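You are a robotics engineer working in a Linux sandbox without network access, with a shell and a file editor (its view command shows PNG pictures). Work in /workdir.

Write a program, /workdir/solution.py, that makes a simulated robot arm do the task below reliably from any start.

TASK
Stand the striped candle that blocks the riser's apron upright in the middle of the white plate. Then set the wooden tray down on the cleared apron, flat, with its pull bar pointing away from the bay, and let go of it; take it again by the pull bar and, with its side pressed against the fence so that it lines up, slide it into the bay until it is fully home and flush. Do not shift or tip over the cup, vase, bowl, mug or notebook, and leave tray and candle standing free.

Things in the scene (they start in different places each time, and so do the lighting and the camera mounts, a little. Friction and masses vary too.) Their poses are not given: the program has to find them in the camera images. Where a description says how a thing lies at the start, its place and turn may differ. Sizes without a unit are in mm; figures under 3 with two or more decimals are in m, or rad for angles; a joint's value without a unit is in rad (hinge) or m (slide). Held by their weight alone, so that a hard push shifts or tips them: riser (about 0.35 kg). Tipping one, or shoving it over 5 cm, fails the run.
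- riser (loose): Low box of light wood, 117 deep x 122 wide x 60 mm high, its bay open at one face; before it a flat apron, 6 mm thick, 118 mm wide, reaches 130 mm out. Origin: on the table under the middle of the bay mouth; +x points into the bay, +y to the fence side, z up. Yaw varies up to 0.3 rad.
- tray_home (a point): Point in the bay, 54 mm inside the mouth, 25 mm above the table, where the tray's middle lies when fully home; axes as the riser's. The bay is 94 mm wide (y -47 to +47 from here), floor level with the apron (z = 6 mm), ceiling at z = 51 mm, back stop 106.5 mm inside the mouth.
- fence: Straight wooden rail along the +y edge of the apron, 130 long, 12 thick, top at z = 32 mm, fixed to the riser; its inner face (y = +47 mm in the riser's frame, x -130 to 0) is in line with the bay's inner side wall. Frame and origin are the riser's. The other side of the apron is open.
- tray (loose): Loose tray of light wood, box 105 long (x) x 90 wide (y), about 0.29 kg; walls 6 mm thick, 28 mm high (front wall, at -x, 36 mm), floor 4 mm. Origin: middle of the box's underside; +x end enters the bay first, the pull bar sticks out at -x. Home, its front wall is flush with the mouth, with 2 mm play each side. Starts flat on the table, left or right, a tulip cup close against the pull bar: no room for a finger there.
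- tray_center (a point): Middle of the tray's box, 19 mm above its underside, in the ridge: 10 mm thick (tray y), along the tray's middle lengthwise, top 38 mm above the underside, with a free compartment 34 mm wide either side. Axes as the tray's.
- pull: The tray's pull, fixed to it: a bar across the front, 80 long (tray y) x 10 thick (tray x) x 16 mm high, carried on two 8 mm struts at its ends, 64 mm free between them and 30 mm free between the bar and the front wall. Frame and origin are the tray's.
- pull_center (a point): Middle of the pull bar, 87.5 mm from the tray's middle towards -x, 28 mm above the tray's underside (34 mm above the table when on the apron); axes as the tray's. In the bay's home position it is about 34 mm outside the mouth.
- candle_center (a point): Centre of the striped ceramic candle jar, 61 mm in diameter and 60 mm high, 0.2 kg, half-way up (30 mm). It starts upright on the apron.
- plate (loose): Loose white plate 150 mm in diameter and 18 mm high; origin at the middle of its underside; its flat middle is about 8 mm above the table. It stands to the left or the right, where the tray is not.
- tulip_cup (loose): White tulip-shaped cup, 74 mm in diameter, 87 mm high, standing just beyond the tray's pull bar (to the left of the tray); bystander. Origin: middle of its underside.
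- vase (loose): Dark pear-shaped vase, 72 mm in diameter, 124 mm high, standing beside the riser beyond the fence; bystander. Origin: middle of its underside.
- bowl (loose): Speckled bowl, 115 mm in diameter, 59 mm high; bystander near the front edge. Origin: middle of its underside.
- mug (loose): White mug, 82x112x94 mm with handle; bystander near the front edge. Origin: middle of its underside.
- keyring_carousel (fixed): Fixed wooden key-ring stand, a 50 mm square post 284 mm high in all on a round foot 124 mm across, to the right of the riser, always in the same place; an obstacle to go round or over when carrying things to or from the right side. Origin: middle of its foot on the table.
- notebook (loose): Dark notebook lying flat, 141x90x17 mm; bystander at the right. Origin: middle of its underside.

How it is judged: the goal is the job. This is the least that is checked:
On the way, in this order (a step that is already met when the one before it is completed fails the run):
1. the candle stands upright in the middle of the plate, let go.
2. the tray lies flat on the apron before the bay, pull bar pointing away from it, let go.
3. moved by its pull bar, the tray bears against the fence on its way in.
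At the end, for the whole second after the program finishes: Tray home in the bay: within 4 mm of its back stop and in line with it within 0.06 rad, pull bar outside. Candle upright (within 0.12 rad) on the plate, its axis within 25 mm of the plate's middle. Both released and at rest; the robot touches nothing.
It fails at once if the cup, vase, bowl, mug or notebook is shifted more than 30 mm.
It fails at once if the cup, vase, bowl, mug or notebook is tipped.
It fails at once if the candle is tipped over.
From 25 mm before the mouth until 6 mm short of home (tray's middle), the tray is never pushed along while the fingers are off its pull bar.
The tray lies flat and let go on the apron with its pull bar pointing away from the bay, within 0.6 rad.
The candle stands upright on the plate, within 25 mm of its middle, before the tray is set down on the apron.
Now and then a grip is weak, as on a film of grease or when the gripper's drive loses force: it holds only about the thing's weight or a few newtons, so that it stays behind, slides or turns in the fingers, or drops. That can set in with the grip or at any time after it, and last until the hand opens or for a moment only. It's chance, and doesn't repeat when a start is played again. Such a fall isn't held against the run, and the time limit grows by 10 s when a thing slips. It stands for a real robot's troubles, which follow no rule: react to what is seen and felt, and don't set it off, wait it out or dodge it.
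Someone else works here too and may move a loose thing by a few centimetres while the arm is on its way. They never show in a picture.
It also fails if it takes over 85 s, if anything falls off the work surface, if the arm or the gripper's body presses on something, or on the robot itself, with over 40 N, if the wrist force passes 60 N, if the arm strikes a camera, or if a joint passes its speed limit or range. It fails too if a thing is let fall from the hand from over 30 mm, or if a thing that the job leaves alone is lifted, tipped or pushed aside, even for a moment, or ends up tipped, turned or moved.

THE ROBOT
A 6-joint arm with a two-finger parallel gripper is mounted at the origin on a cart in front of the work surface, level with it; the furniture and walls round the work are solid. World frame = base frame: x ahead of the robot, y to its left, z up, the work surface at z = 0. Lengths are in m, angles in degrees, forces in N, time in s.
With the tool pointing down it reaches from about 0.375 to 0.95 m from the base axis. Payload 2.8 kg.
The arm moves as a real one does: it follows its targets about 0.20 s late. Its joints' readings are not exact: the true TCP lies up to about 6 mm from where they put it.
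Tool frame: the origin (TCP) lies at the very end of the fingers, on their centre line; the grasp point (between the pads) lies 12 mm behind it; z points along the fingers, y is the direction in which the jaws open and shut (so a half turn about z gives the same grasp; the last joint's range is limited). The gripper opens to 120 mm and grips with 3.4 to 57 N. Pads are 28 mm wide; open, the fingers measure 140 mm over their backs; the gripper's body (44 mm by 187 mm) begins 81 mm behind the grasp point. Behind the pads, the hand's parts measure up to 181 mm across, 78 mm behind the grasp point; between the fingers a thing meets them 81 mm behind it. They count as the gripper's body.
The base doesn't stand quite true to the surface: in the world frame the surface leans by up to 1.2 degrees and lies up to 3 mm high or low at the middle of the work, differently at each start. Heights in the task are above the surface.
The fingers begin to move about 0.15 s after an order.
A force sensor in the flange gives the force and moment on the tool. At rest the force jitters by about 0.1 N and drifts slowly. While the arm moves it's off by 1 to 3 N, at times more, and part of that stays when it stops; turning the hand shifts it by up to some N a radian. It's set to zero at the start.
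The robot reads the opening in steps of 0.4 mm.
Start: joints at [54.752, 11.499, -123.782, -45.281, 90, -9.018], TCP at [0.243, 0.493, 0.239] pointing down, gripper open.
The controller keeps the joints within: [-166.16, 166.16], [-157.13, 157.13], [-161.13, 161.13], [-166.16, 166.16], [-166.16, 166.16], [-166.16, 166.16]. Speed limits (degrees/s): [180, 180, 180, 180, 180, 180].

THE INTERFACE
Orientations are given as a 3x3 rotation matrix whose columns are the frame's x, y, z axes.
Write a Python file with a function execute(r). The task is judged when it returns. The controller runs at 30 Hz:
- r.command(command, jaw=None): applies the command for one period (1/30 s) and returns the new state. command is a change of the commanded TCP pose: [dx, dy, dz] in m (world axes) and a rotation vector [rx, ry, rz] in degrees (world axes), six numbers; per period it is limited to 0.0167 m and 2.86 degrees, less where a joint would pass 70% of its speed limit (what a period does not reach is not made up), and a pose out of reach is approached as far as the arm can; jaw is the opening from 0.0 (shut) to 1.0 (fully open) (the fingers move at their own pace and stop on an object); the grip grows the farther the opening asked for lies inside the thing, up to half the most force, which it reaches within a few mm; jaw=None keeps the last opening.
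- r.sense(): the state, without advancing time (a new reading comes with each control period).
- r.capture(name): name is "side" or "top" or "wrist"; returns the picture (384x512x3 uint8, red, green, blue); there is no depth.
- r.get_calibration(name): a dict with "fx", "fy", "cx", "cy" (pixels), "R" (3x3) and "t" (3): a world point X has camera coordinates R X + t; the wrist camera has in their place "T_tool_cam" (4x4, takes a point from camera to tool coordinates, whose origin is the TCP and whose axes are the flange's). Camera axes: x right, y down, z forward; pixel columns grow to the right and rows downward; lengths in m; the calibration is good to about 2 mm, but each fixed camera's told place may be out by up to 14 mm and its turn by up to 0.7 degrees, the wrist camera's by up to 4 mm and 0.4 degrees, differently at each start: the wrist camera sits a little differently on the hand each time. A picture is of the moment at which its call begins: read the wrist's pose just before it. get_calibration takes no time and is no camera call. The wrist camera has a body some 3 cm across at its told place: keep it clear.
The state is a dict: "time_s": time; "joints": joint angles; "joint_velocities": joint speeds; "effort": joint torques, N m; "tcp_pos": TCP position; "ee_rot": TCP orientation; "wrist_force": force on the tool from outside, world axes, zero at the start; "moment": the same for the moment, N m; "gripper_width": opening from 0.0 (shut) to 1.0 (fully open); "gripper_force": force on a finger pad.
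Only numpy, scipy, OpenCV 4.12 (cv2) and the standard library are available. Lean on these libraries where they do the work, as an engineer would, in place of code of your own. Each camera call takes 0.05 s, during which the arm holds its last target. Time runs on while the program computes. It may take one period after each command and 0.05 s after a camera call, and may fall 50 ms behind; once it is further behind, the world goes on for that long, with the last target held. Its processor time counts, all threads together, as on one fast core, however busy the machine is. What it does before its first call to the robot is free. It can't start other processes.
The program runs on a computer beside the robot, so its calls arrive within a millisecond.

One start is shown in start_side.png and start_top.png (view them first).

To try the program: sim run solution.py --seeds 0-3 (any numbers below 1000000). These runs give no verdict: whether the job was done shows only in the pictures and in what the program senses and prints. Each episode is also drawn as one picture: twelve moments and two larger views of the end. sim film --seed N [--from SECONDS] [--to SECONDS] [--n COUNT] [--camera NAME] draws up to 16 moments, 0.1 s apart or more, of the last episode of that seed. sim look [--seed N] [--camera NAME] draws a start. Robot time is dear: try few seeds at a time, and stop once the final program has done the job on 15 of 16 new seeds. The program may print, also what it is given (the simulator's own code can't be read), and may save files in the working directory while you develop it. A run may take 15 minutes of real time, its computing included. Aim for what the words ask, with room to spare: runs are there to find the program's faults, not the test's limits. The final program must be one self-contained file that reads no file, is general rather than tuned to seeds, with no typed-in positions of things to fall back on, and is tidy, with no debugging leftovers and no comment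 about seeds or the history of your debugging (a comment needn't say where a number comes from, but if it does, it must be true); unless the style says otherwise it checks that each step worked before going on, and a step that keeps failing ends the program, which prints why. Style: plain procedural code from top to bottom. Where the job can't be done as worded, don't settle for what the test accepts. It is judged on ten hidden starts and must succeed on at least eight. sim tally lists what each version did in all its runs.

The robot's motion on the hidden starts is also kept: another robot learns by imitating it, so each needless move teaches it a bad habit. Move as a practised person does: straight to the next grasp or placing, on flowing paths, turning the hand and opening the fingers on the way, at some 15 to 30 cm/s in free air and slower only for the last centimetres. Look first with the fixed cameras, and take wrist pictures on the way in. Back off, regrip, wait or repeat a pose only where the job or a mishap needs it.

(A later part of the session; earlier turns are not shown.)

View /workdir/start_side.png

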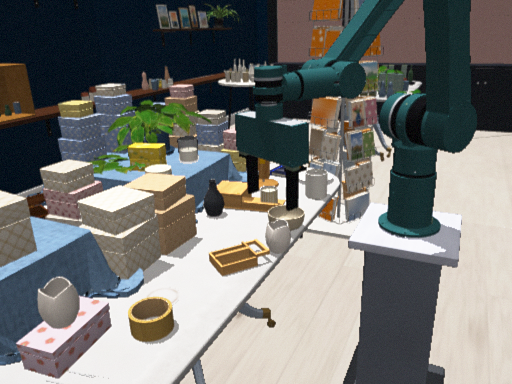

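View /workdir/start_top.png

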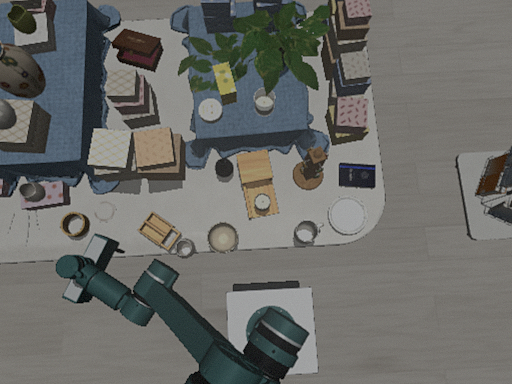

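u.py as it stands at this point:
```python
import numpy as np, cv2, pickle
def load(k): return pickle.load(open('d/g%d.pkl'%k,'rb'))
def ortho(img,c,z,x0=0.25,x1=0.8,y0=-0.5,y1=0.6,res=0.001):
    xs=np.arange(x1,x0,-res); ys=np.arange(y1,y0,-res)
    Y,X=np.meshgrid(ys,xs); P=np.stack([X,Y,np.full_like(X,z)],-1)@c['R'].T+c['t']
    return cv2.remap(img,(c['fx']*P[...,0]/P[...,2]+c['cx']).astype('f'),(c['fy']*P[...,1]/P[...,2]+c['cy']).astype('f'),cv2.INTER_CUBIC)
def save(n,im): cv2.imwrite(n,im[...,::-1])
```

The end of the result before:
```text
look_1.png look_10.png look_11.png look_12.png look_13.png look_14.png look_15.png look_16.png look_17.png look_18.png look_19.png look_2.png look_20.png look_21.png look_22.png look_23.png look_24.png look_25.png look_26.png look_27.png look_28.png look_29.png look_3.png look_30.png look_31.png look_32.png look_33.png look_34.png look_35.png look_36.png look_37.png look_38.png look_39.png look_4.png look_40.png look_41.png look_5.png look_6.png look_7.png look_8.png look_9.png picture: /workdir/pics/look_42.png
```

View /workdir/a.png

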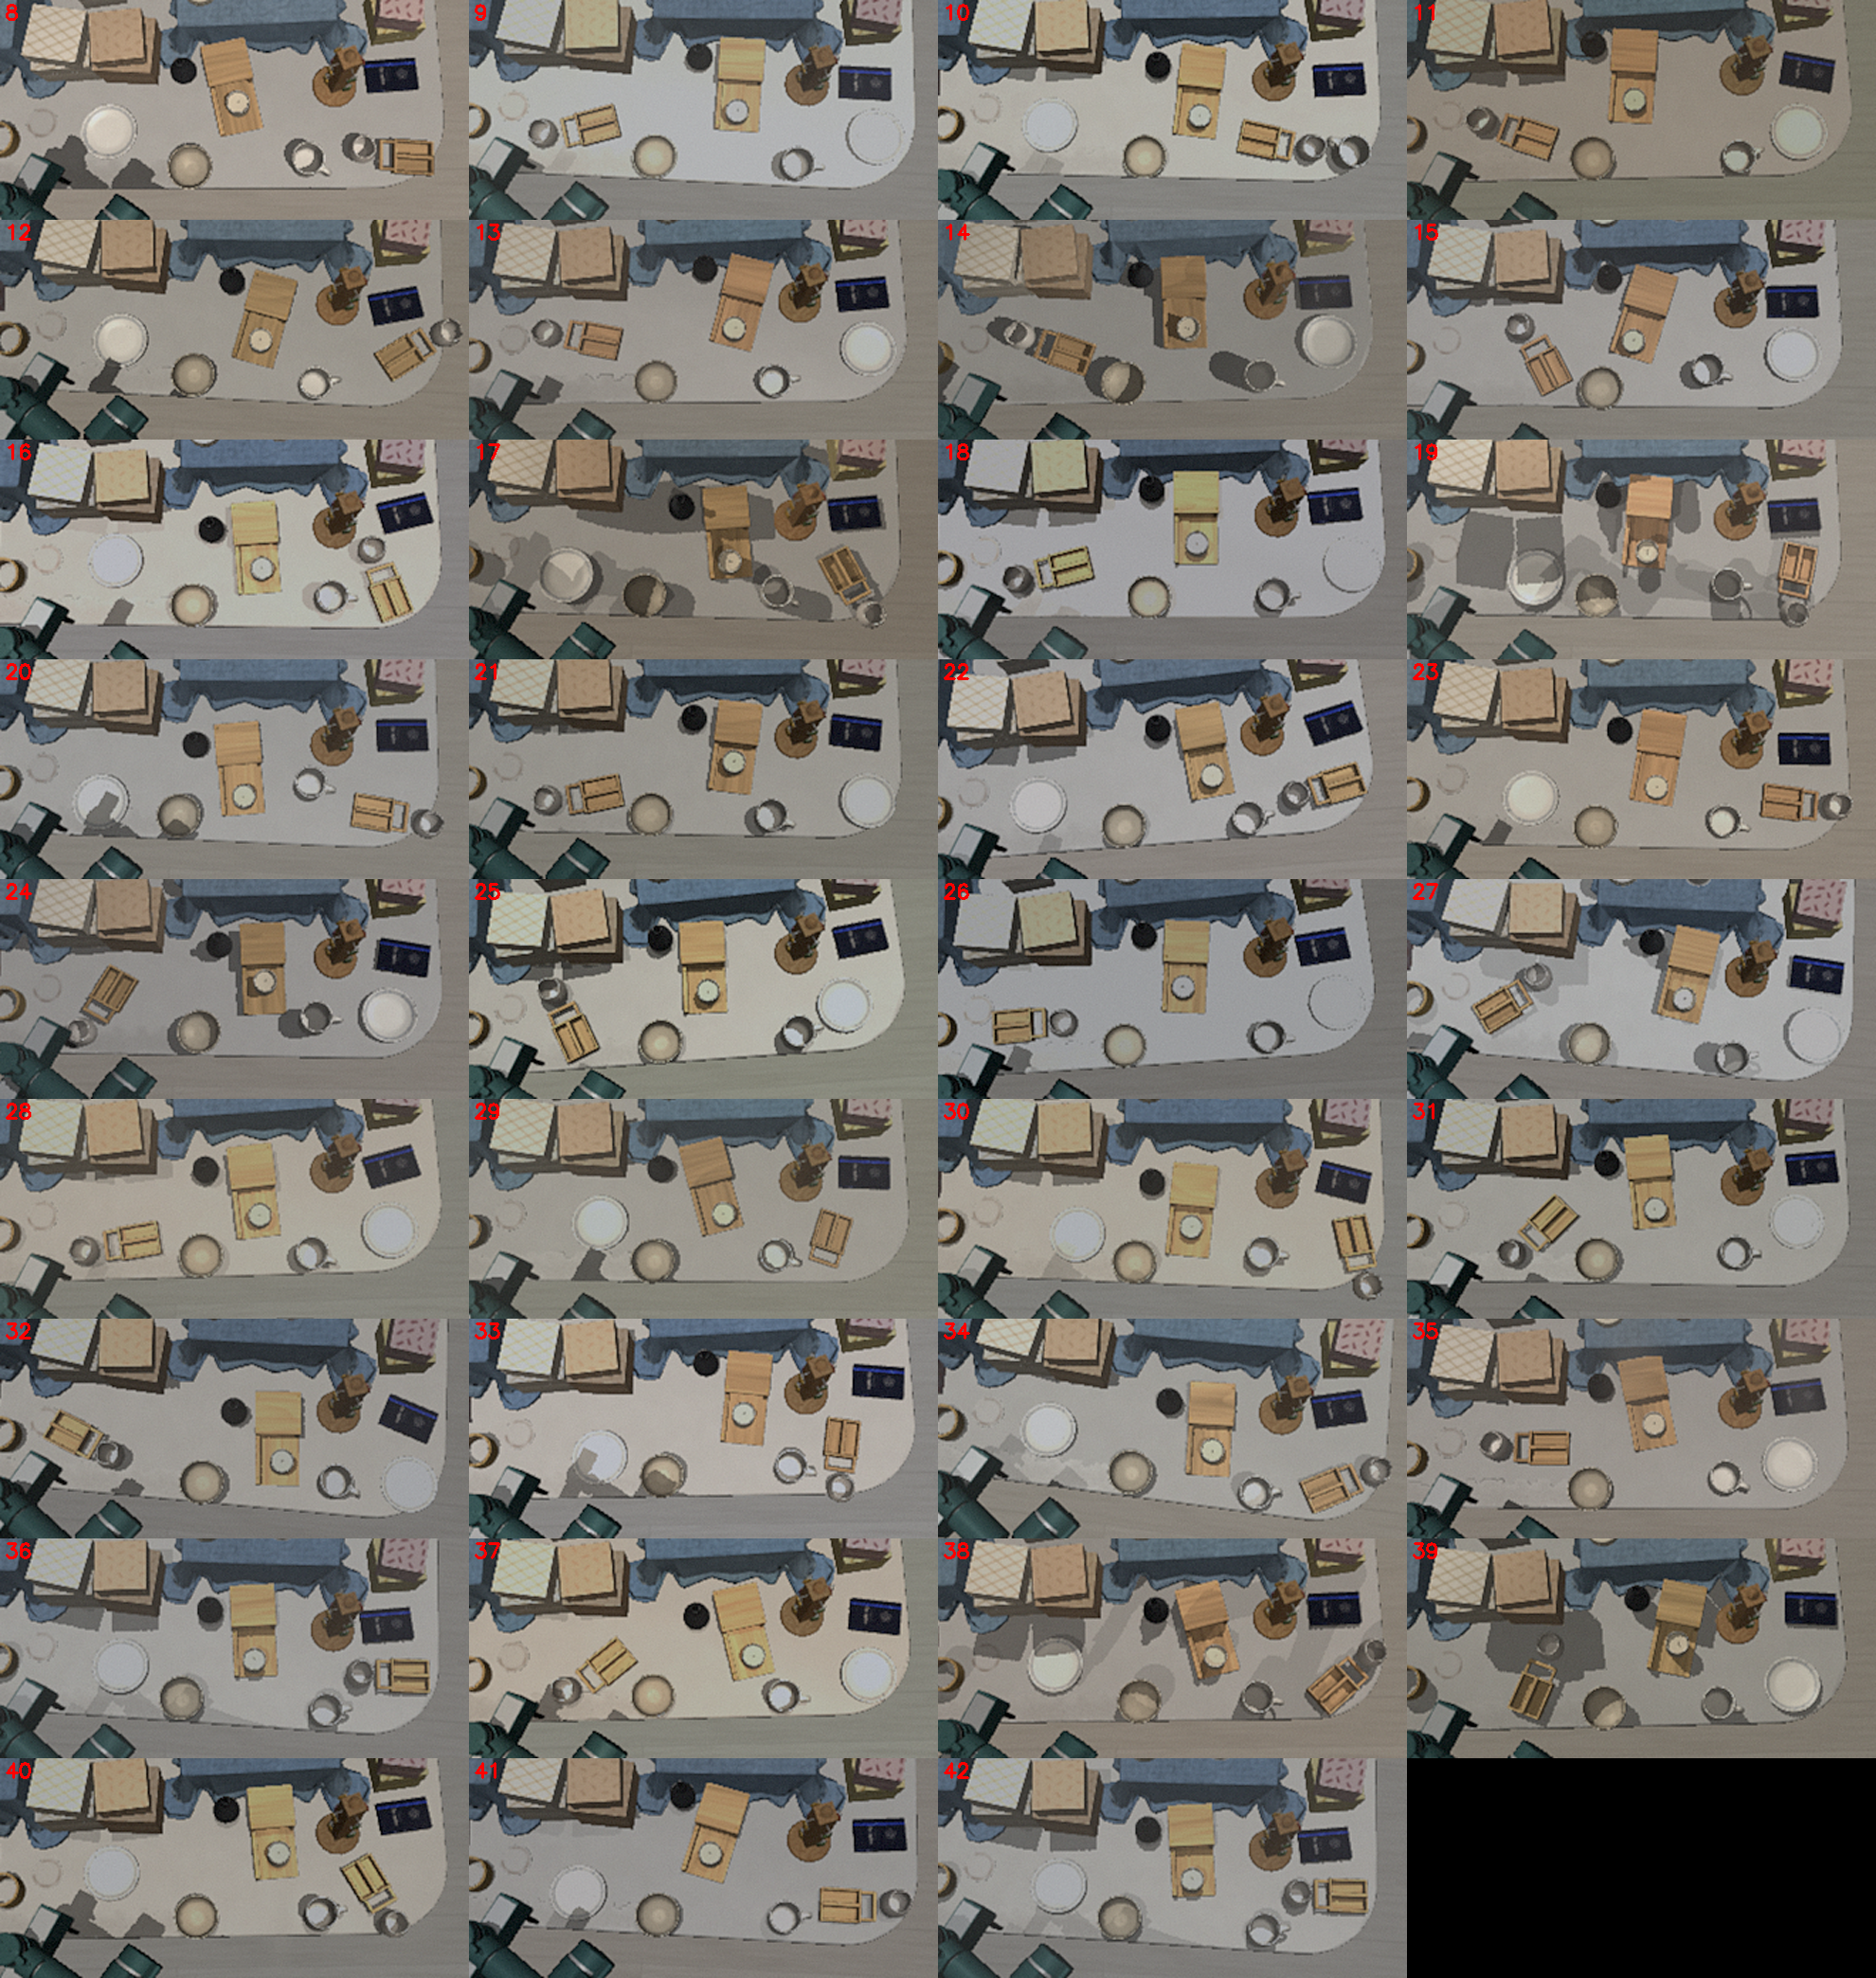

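```bash
cd /workdir; cat > mk.py <<'E'
# give the look pictures an approximate calibration by registering their fixed background to a calibrated one
from u import *
import os
g=load(0); c=g['ctop']; K=np.array([[c['fx'],0,c['cx']],[0,c['fy'],c['cy']],[0,0,1]])
sift=cv2.SIFT_create(); m=np.zeros((384,512),'u1'); m[:185,:400]=255; m[140:,205:]=0; m[185:245,:110]=255
k0,d0=sift.detectAndCompute(g['top'],m)
out=[(load(k)['top'],load(k)['ctop']) for k in range(8)]
for s in range(8,43):
    im=cv2.imread('pics/look_%d.png'%s)[...,::-1].copy()
    k,d=sift.detectAndCompute(im,None)
    M=[a for a,b in cv2.BFMatcher().knnMatch(d0,d,k=2) if a.distance<.8*b.distance]
    p0=np.array([k0[a.queryIdx].pt for a in M]);p1=np.array([k[a.trainIdx].pt for a in M])
    H,inl=cv2.findHomography(p0,p1,cv2.RANSAC,2.5); inl=inl[:,0]>0
    a=np.c_[p0,np.ones(len(p0))][inl]@np.linalg.inv(K).T; b=np.c_[p1,np.ones(len(p0))][inl]@np.linalg.inv(K).T
    from scipy.spatial.transform import Rotation as Ro
    Q=Ro.align_vectors(b/np.linalg.norm(b,axis=1)[:,None],a/np.linalg.norm(a,axis=1)[:,None])[0].as_matrix()
    out.append((im,dict(c,R=Q@c['R'],t=Q@c['t'])))
pickle.dump(out,open('d/tops.pkl','wb'))
E
python3 mk.py; python3 -c "
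from u import *
T=pickle.load(open('d/tops.pkl','rb'))
L=[]
for s in (0,4,6,14,17,18,19,26,37,39):
  o=ortho(T[s][0],T[s][1],0.02,y1=.65,y0=-.55,res=.002).astype('f')
  l=np.log(cv2.GaussianBlur(o,(0,0),.8)+4); w=l[...,0]*.5+l[...,1]*.5-l[...,2]; w-=np.median(w[130:230])
  g=l.mean(2); g=g-cv2.GaussianBlur(g,(0,0),3)
  L.append(np.hstack([o,np.repeat(np.clip(w*255+40,0,255)[...,None],3,2),np.repeat(np.clip(g*1500+128,0,255)[...,None],3,2)]))
save('a.png',np.vstack(L[:7]).astype('u1'))"
```

View /workdir/a.png

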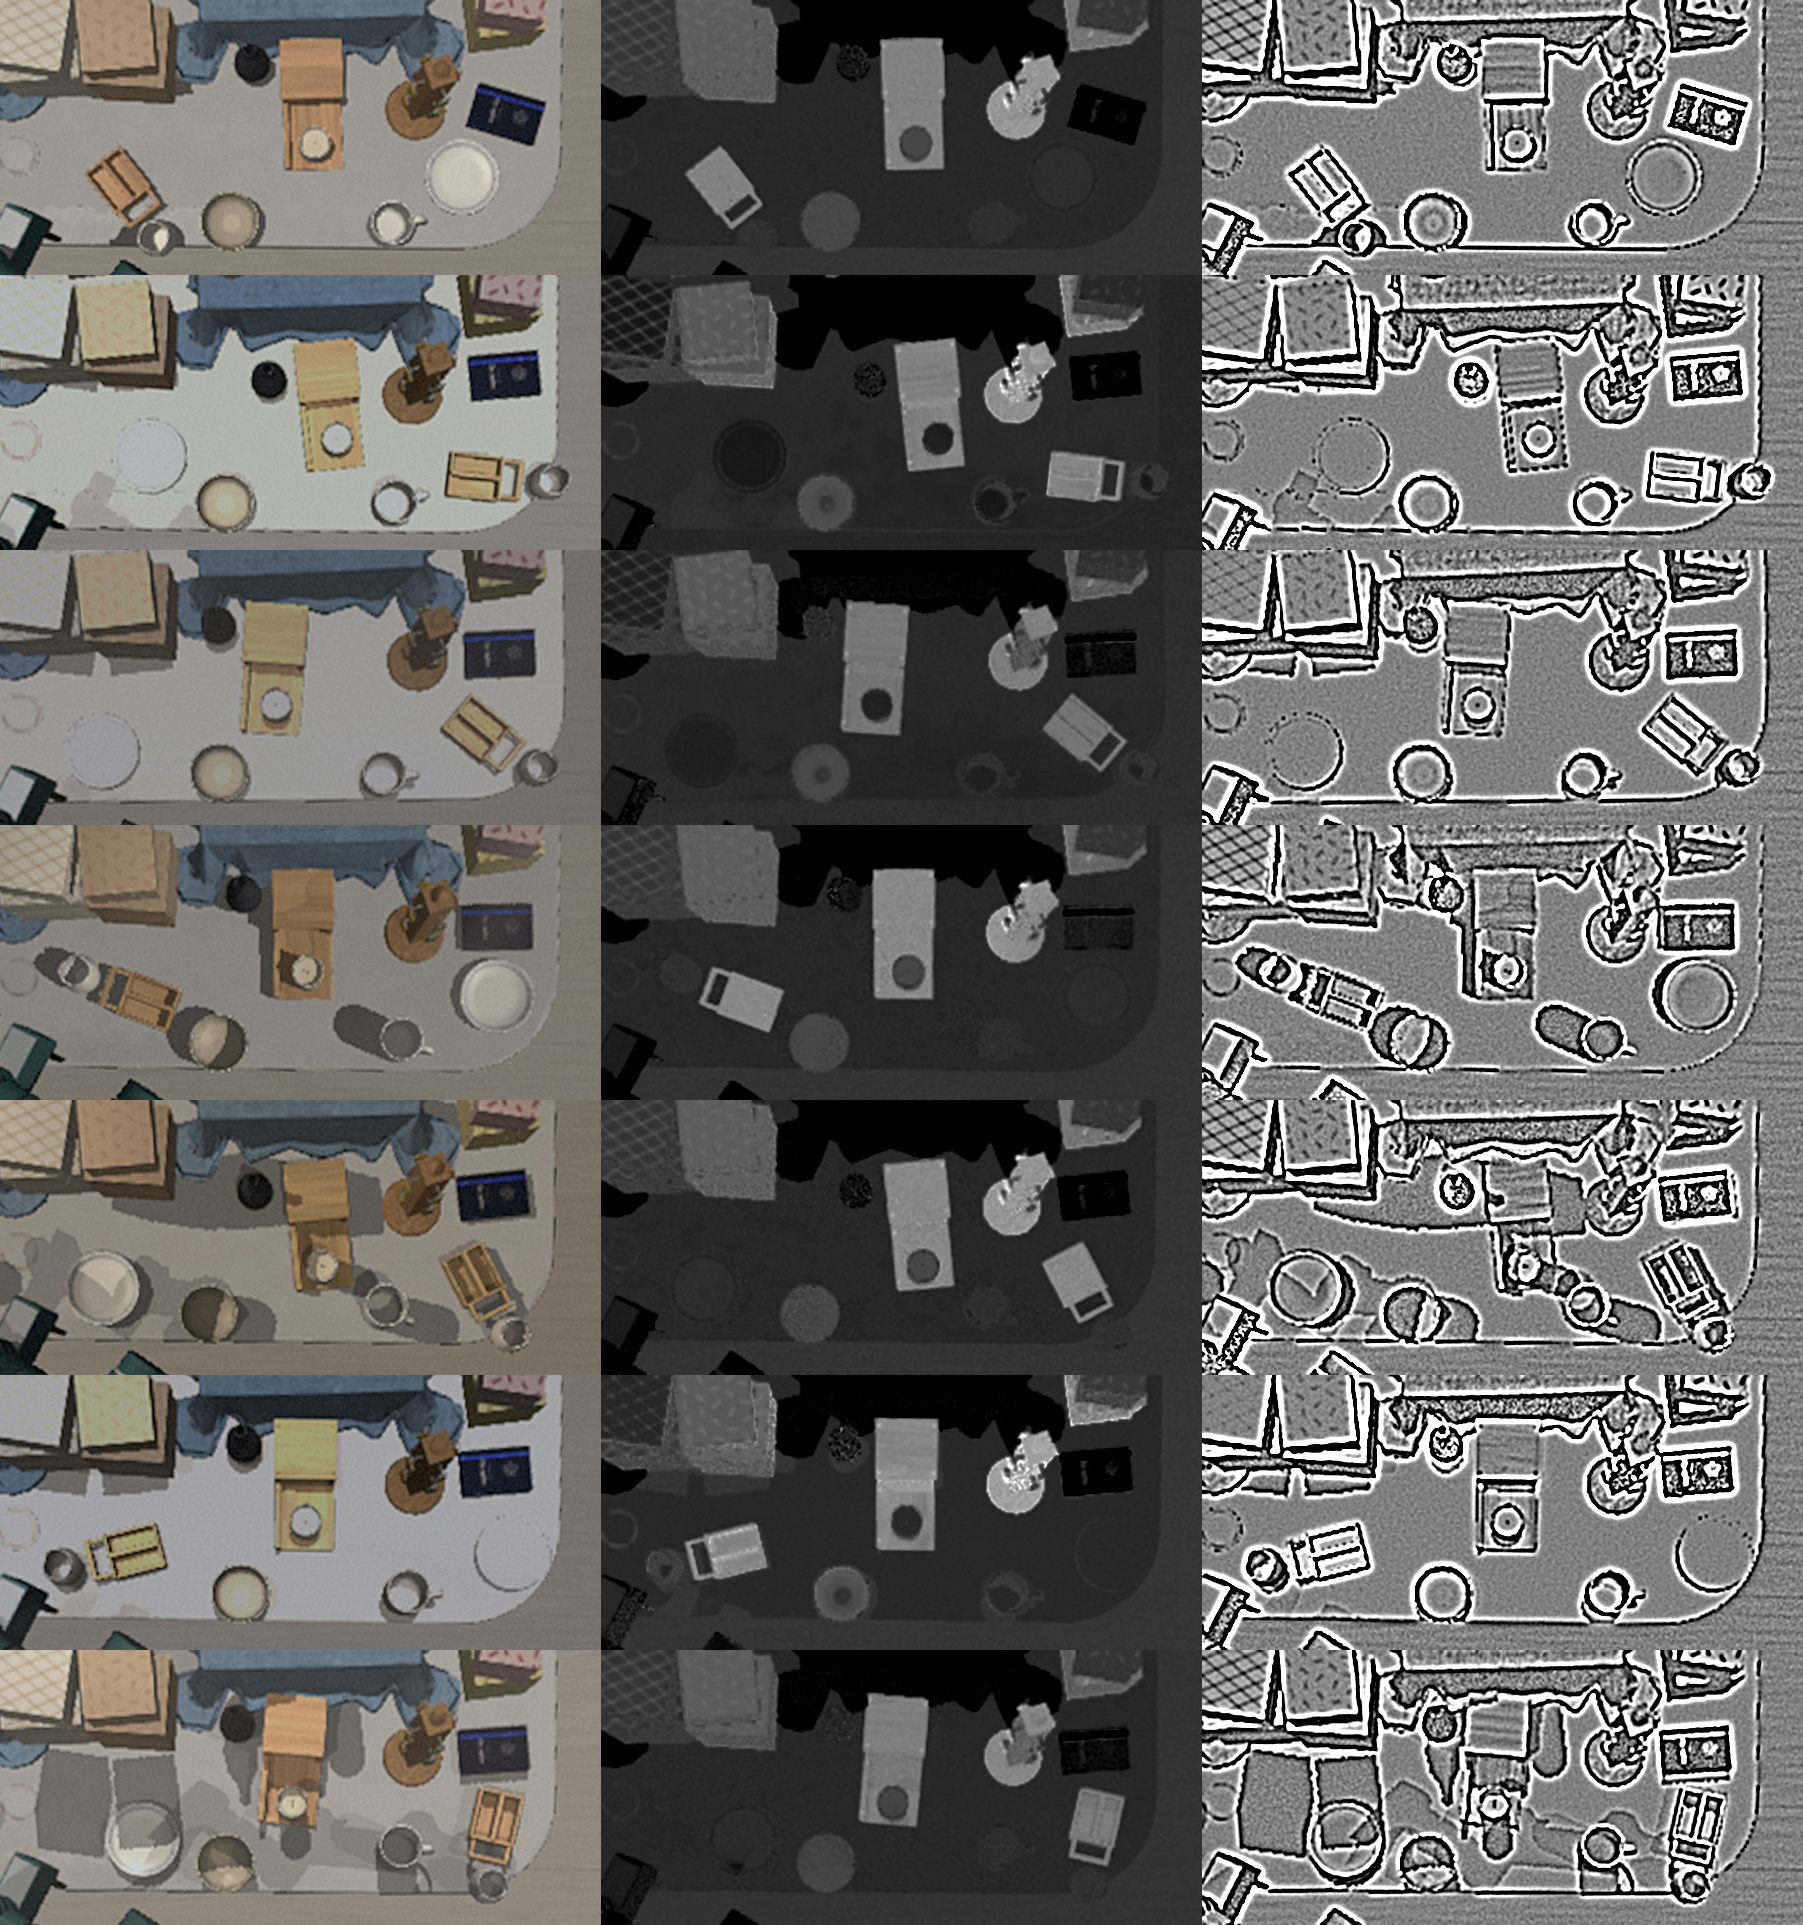

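```bash
cd /workdir; cat > p1.py <<'E'
import numpy as np, cv2, itertools
from types import SimpleNamespace as NS
from scipy.spatial.transform import Rotation
cv2.setNumThreads(1)
def boxes(*rows): return np.array(rows,float).reshape(-1,3,2)/1000
RISER=boxes((0,117,-61,61,0,60),(-130,0,-59,59,0,6),(-130,0,47,59,6,32))
TRAY=boxes((-52.5,52.5,-45,45,0,28),(-52.5,-46.5,-45,45,0,36),(-46.5,46.5,-5,5,4,38),(-92.5,-82.5,-40,40,20,36),(-82.5,-52.5,-40,-32,20,36),(-82.5,-52.5,32,40,20,36))
def rz(a): return Rotation.from_rotvec([0,0,a]).as_matrix()
def view(img,c):
    l=np.log(cv2.GaussianBlur(img.astype('f'),(0,0),.6)+4)
    w=(l[...,0]+l[...,1])/2-l[...,2]
    return NS(img=img,K=np.array([[c['fx'],0,c['cx']],[0,c['fy'],c['cy']],[0,0,1]]),R=c['R'],t=c['t'],chroma=w,light=l.mean(2),eye=-c['R'].T@c['t'])
def flat(v,ch,c,half,res):
    A=np.array([[res,0,c[0]-half[0]],[0,res,c[1]-half[1]],[0,0,c[2]]])
    H=v.K@(v.R@A+np.outer(v.t,[0,0,1]))
    return cv2.warpPerspective(ch,H,(int(2*half[0]/res)+1,int(2*half[1]/res)+1),flags=cv2.INTER_LINEAR|cv2.WARP_INVERSE_MAP)
def search(v,wood,model,c,half,yaws,res,size):
    F=flat(v,wood,c,np.add(half,size),res); n=int(size/res); best=(-9,)
    for a in yaws:
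        T=np.zeros((2*n+1,2*n+1),'u1')
        for b in model:
            P=np.array(list(itertools.product(*b)))@rz(a).T+[c[0],c[1],0]
            Q=v.eye+(P-v.eye)*((c[2]-v.eye[2])/(P[:,2]-v.eye[2]))[:,None]
            cv2.fillConvexPoly(T,cv2.convexHull((((Q[:,:2]-c[:2])/res+n)*16).astype('i4')),1,shift=4)
        band=cv2.dilate(T,np.ones((9,9)))-T
        S=cv2.matchTemplate(F,(T/T.sum()-band/band.sum()).astype('f'),cv2.TM_CCORR)
        _,s,_,(i,j)=cv2.minMaxLoc(S)
        if s>best[0]: best=(s,c[0]-half[0]-size+(i+n)*res,c[1]-half[1]-size+(j+n)*res,a)
    return best
def ring(v,c,half,rad,res):
    pad=rad+.01; D=0
    for ch,k in((v.light,.012),(v.chroma,.012)):
        F=cv2.GaussianBlur(flat(v,ch,c,np.add(half,pad),res),(0,0),1.)
        g=cv2.Sobel(F,-1,1,0,scale=1/8)+1j*cv2.Sobel(F,-1,0,1,scale=1/8)
        D=D+g*g/(abs(g)**2+k*k/4)
    n=int(pad/res); y,x=np.mgrid[-n:n+1,-n:n+1]; w=np.exp(-.5*((np.hypot(x,y)*res-rad)/.003)**2); k=w/w.sum()*np.exp(2j*np.arctan2(y,x))
    S=cv2.matchTemplate(np.dstack([D.real,D.imag]).astype('f'),np.dstack([k.real,k.imag]).astype('f'),cv2.TM_CCORR)
    _,s,_,(i,j)=cv2.minMaxLoc(S); S2=S.copy(); cv2.circle(S2,(i,j),int(.025/res),0,-1)
    return s,c[0]-half[0]-pad+(i+n)*res,c[1]-half[1]-pad+(j+n)*res,S2.max()
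def top(img,c):
    v=view(img,c); t=np.median(flat(v,v.chroma,np.array([.45,.05,0]),(.1,.45),.01)); wood=np.clip((v.chroma-t-.1)/.3,0,1)
    ri=search(v,wood,RISER,np.array([.57,0,.03]),(.12,.15),np.arange(-.4,.41,.08),.004,.18)
    tr=max(search(v,wood,TRAY,np.array([.43,y,.03]),(.13,.2),np.radians(np.arange(0,360,10)),.004,.13) for y in(-.3,.36))
    pl=ring(v,np.array([.44,-.33 if tr[2]>0 else .36,.018]),(.12,.2),.072,.002)
    cc=np.array([ri[1],ri[2],.066])+rz(ri[3])@[-.07,0,0]
    ca=ring(v,cc,(.05,.05),.0295,.002)
    return ri,tr,pl,ca
if __name__=='__main__':
  from u import *; import time
  T=pickle.load(open('d/tops.pkl','rb')); L=[]
  for s,(im,c) in enumerate(T):
    t=time.process_time(); o=top(im,c); print(s,*[np.round(a,3) for a in o],np.round((np.array(o[3][1:3])-o[0][1:3])@rz(o[0][3])[:2,:2],3),round(time.process_time()-t,2))
    I=ortho(im,c,.02,y1=.65,y0=-.55,res=.0025); px=lambda x,y:(int((.65-y)/.0025),int((.8-x)/.0025))
    for a in o[:2]: cv2.arrowedLine(I,px(a[1],a[2]),px(a[1]+.06*np.cos(a[3]),a[2]+.06*np.sin(a[3])),(255,0,0))
    cv2.circle(I,px(*o[2][1:3]),30,(0,0,255));cv2.circle(I,px(*o[3][1:3]),12,(0,0,255)); L.append(I)
  L.append(L[0]); save('a.png',np.vstack([np.hstack(L[i:i+4]) for i in range(0,44,4)]))
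E
python3 p1.py
```

View /workdir/a.png

```text
0 [0.672 0.594 0.026 0.08 ] [0.717 0.438 0.414 0.698] [ 0.759  0.55  -0.354  0.633] [1.43  0.503 0.023 0.554] [-0.091  0.004] 0.21
1 [0.738 0.494 0.122 0.32 ] [ 0.724  0.382 -0.266  3.142] [0.701 0.356 0.226 0.677] [1.392 0.41  0.094 0.461] [-0.088  0.   ] 0.16
2 [0.692 0.51  0.062 0.08 ] [0.707 0.486 0.466 1.92 ] [ 0.708  0.438 -0.31   0.687] [1.369 0.447 0.051 0.639] [-0.064 -0.006] 0.18
3 [ 0.765  0.586  0.078 -0.24 ] [ 0.755  0.478 -0.31   4.712] [0.863 0.42  0.348 0.813] [1.41  0.501 0.097 0.528] [-0.088 -0.002] 0.23
4 [ 0.648  0.542 -0.006  0.08 ] [ 0.673  0.402 -0.298  1.396] [0.818 0.44  0.354 0.601] [ 1.519  0.463 -0.017  0.51 ] [-0.08  -0.005] 0.22
5 [ 0.654  0.55  -0.026 -0.16 ] [ 0.656  0.45  -0.31   1.047] [0.791 0.492 0.226 0.748] [ 1.608  0.453 -0.018  0.576] [-0.097 -0.008] 0.23
6 [ 0.547  0.566  0.102 -0.08 ] [ 0.509  0.446 -0.302  0.873] [0.667 0.4   0.45  0.615] [1.52  0.479 0.096 0.419] [-0.087 -0.013] 0.23
7 [ 0.782  0.59   0.09  -0.16 ] [ 0.766  0.462 -0.33   0.349] [0.762 0.402 0.456 0.606] [1.561 0.503 0.1   0.552] [-0.087 -0.004] 0.23
8 [0.712 0.586 0.102 0.24 ] [ 0.702  0.378 -0.378  4.538] [0.654 0.362 0.23  0.645] [1.473 0.529 0.086 0.738] [-0.06  -0.002] 0.26
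9 [0.666 0.578 0.006 0.   ] [0.621 0.45  0.386 5.061] [ 0.861  0.44  -0.354  0.58 ] [1.595 0.491 0.011 0.647] [-0.087  0.005] 0.23
10 [ 0.725  0.558  0.034 -0.08 ] [ 0.703  0.422 -0.126  1.396] [0.842 0.452 0.428 0.664] [1.536 0.479 0.032 0.55 ] [-0.079 -0.008] 0.23
11 [ 0.62   0.586  0.114 -0.08 ] [0.583 0.422 0.386 4.363] [ 0.771  0.41  -0.314  0.743] [1.425 0.507 0.112 0.737] [-0.079 -0.008] 0.23
12 [ 0.673  0.542  0.03  -0.24 ] [ 0.684  0.45  -0.334  2.094] [0.638 0.48  0.412 0.619] [1.546 0.473 0.037 0.562] [-0.069 -0.01 ] 0.2
13 [ 0.68   0.594 -0.014 -0.32 ] [0.577 0.494 0.374 4.538] [ 0.713  0.45  -0.336  0.676] [1.471 0.506 0.013 0.606] [-0.092 -0.002] 0.17
14 [0.72  0.582 0.046 0.   ] [0.749 0.446 0.354 4.363] [ 0.835  0.458 -0.326  0.788] [1.482 0.499 0.037 0.511] [-0.083 -0.01 ] 0.17
15 [ 0.615  0.57   0.078 -0.32 ] [0.558 0.414 0.334 3.665] [ 0.758  0.446 -0.314  0.63 ] [1.487 0.484 0.107 0.52 ] [-0.091  0.   ] 0.15
16 [0.563 0.534 0.042 0.08 ] [ 0.592  0.39  -0.318  3.491] [0.956 0.5   0.426 0.703] [1.609 0.463 0.029 0.662] [-0.072 -0.007] 0.15
17 [0.713 0.554 0.014 0.08 ] [ 0.719  0.45  -0.294  0.524] [0.797 0.426 0.444 0.741] [1.466 0.461 0.009 0.577] [-0.093  0.002] 0.16
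18 [0.737 0.582 0.042 0.   ] [0.742 0.446 0.382 4.887] [ 0.643  0.434 -0.378  0.407] [1.541 0.501 0.039 0.745] [-0.081 -0.003] 0.16
19 [ 0.594  0.582  0.066 -0.08 ] [ 0.552  0.466 -0.338  6.109] [0.802 0.422 0.364 0.66 ] [1.253 0.491 0.066 0.648] [-0.091 -0.007] 0.16
20 [0.717 0.518 0.082 0.16 ] [ 0.686  0.402 -0.282  1.396] [0.716 0.374 0.224 0.651] [1.543 0.427 0.065 0.509] [-0.092 -0.002] 0.16
21 [ 0.716  0.562 -0.002 -0.08 ] [0.714 0.43  0.354 4.887] [ 0.855  0.412 -0.362  0.556] [1.528 0.509 0.002 0.79 ] [-0.053 -0.   ] 0.17
22 [ 0.763  0.554 -0.018  0.08 ] [ 0.777  0.43  -0.378  4.887] [0.695 0.352 0.212 0.652] [ 1.557  0.471 -0.029  0.574] [-0.084 -0.004] 0.16
23 [ 0.696  0.562  0.054 -0.16 ] [ 0.68   0.438 -0.278  1.396] [0.659 0.45  0.408 0.589] [1.481 0.465 0.058 0.551] [-0.096 -0.012] 0.2
24 [0.737 0.558 0.026 0.08 ] [0.7   0.502 0.43  5.76 ] [ 0.852  0.43  -0.298  0.675] [1.437 0.515 0.021 0.81 ] [-0.044 -0.002] 0.21
25 [0.717 0.574 0.082 0.   ] [0.739 0.402 0.438 3.491] [ 0.95   0.436 -0.282  0.688] [1.506 0.495 0.075 0.622] [-0.079 -0.008] 0.16
26 [ 0.736  0.578  0.046 -0.08 ] [0.768 0.446 0.518 1.571] [ 0.472  0.436 -0.354  0.456] [1.606 0.505 0.056 0.58 ] [-0.074  0.004] 0.16
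27 [ 0.775  0.578 -0.014 -0.16 ] [0.774 0.442 0.494 2.269] [ 0.754  0.432 -0.366  0.472] [ 1.554  0.493 -0.008  0.418] [-0.084 -0.008] 0.15
28 [0.505 0.542 0.038 0.08 ] [0.469 0.418 0.35  4.887] [ 0.982  0.412 -0.31   0.838] [1.62  0.461 0.025 0.482] [-0.082 -0.007] 0.15
29 [0.539 0.574 0.07  0.24 ] [ 0.501  0.442 -0.258  5.934] [0.824 0.466 0.358 0.64 ] [1.473 0.483 0.036 0.614] [-0.097 -0.011] 0.16
30 [ 0.567  0.518  0.058 -0.08 ] [ 0.544  0.458 -0.378  0.175] [0.942 0.436 0.356 0.634] [1.557 0.461 0.056 0.554] [-0.057 -0.006] 0.16
31 [0.692 0.594 0.078 0.16 ] [0.685 0.49  0.342 5.585] [ 0.705  0.486 -0.322  0.366] [1.589 0.505 0.063 0.519] [-0.09 -0.  ] 0.16
32 [ 0.6    0.498 -0.014  0.08 ] [0.611 0.466 0.55  1.222] [ 0.878  0.398 -0.382  0.7  ] [ 1.605  0.423 -0.029  0.506] [-0.076 -0.009] 0.19
33 [ 0.702  0.582 -0.01  -0.16 ] [ 0.695  0.458 -0.262  6.109] [0.861 0.432 0.39  0.628] [1.565 0.521 0.002 0.677] [-0.062  0.002] 0.17
34 [0.645 0.518 0.01  0.08 ] [ 0.636  0.386 -0.314  2.094] [0.811 0.462 0.432 0.712] [1.581e+00 4.470e-01 1.000e-03 5.180e-01] [-0.072 -0.003] 0.16
35 [0.524 0.606 0.078 0.16 ] [0.729 0.478 0.342 4.712] [ 0.641  0.424 -0.292  0.6  ] [1.403 0.529 0.059 0.524] [-0.079 -0.006] 0.19
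36 [0.651 0.574 0.042 0.08 ] [ 0.618  0.47  -0.386  4.712] [0.82  0.45  0.386 0.73 ] [1.476 0.481 0.037 0.484] [-0.093  0.002] 0.14
37 [ 0.628  0.546 -0.014  0.16 ] [0.627 0.474 0.346 5.411] [ 1.014  0.402 -0.342  0.888] [ 1.582  0.467 -0.035  0.557] [-0.081 -0.008] 0.16
38 [0.719 0.558 0.01  0.24 ] [ 0.736  0.386 -0.318  2.269] [0.715 0.456 0.43  0.609] [ 1.419  0.475 -0.008  0.405] [-0.085  0.002] 0.15
39 [ 0.739  0.578 -0.01  -0.24 ] [0.73  0.406 0.39  2.793] [ 0.855  0.394 -0.316  0.748] [ 1.385  0.527 -0.005  0.59 ] [-0.051 -0.007] 0.22
40 [0.626 0.594 0.002 0.08 ] [ 0.628  0.458 -0.246  0.524] [0.884 0.502 0.44  0.778] [ 1.546  0.523 -0.013  0.487] [-0.072 -0.009] 0.21
41 [ 0.8    0.594  0.078 -0.24 ] [ 0.776  0.406 -0.266  1.571] [0.647 0.346 0.216 0.62 ] [1.539 0.521 0.089 0.438] [-0.074 -0.007] 0.24
42 [0.651 0.574 0.042 0.08 ] [ 0.618  0.47  -0.386  4.712] [0.82  0.45  0.386 0.73 ] [1.476 0.481 0.037 0.484] [-0.093  0.002] 0.25
```

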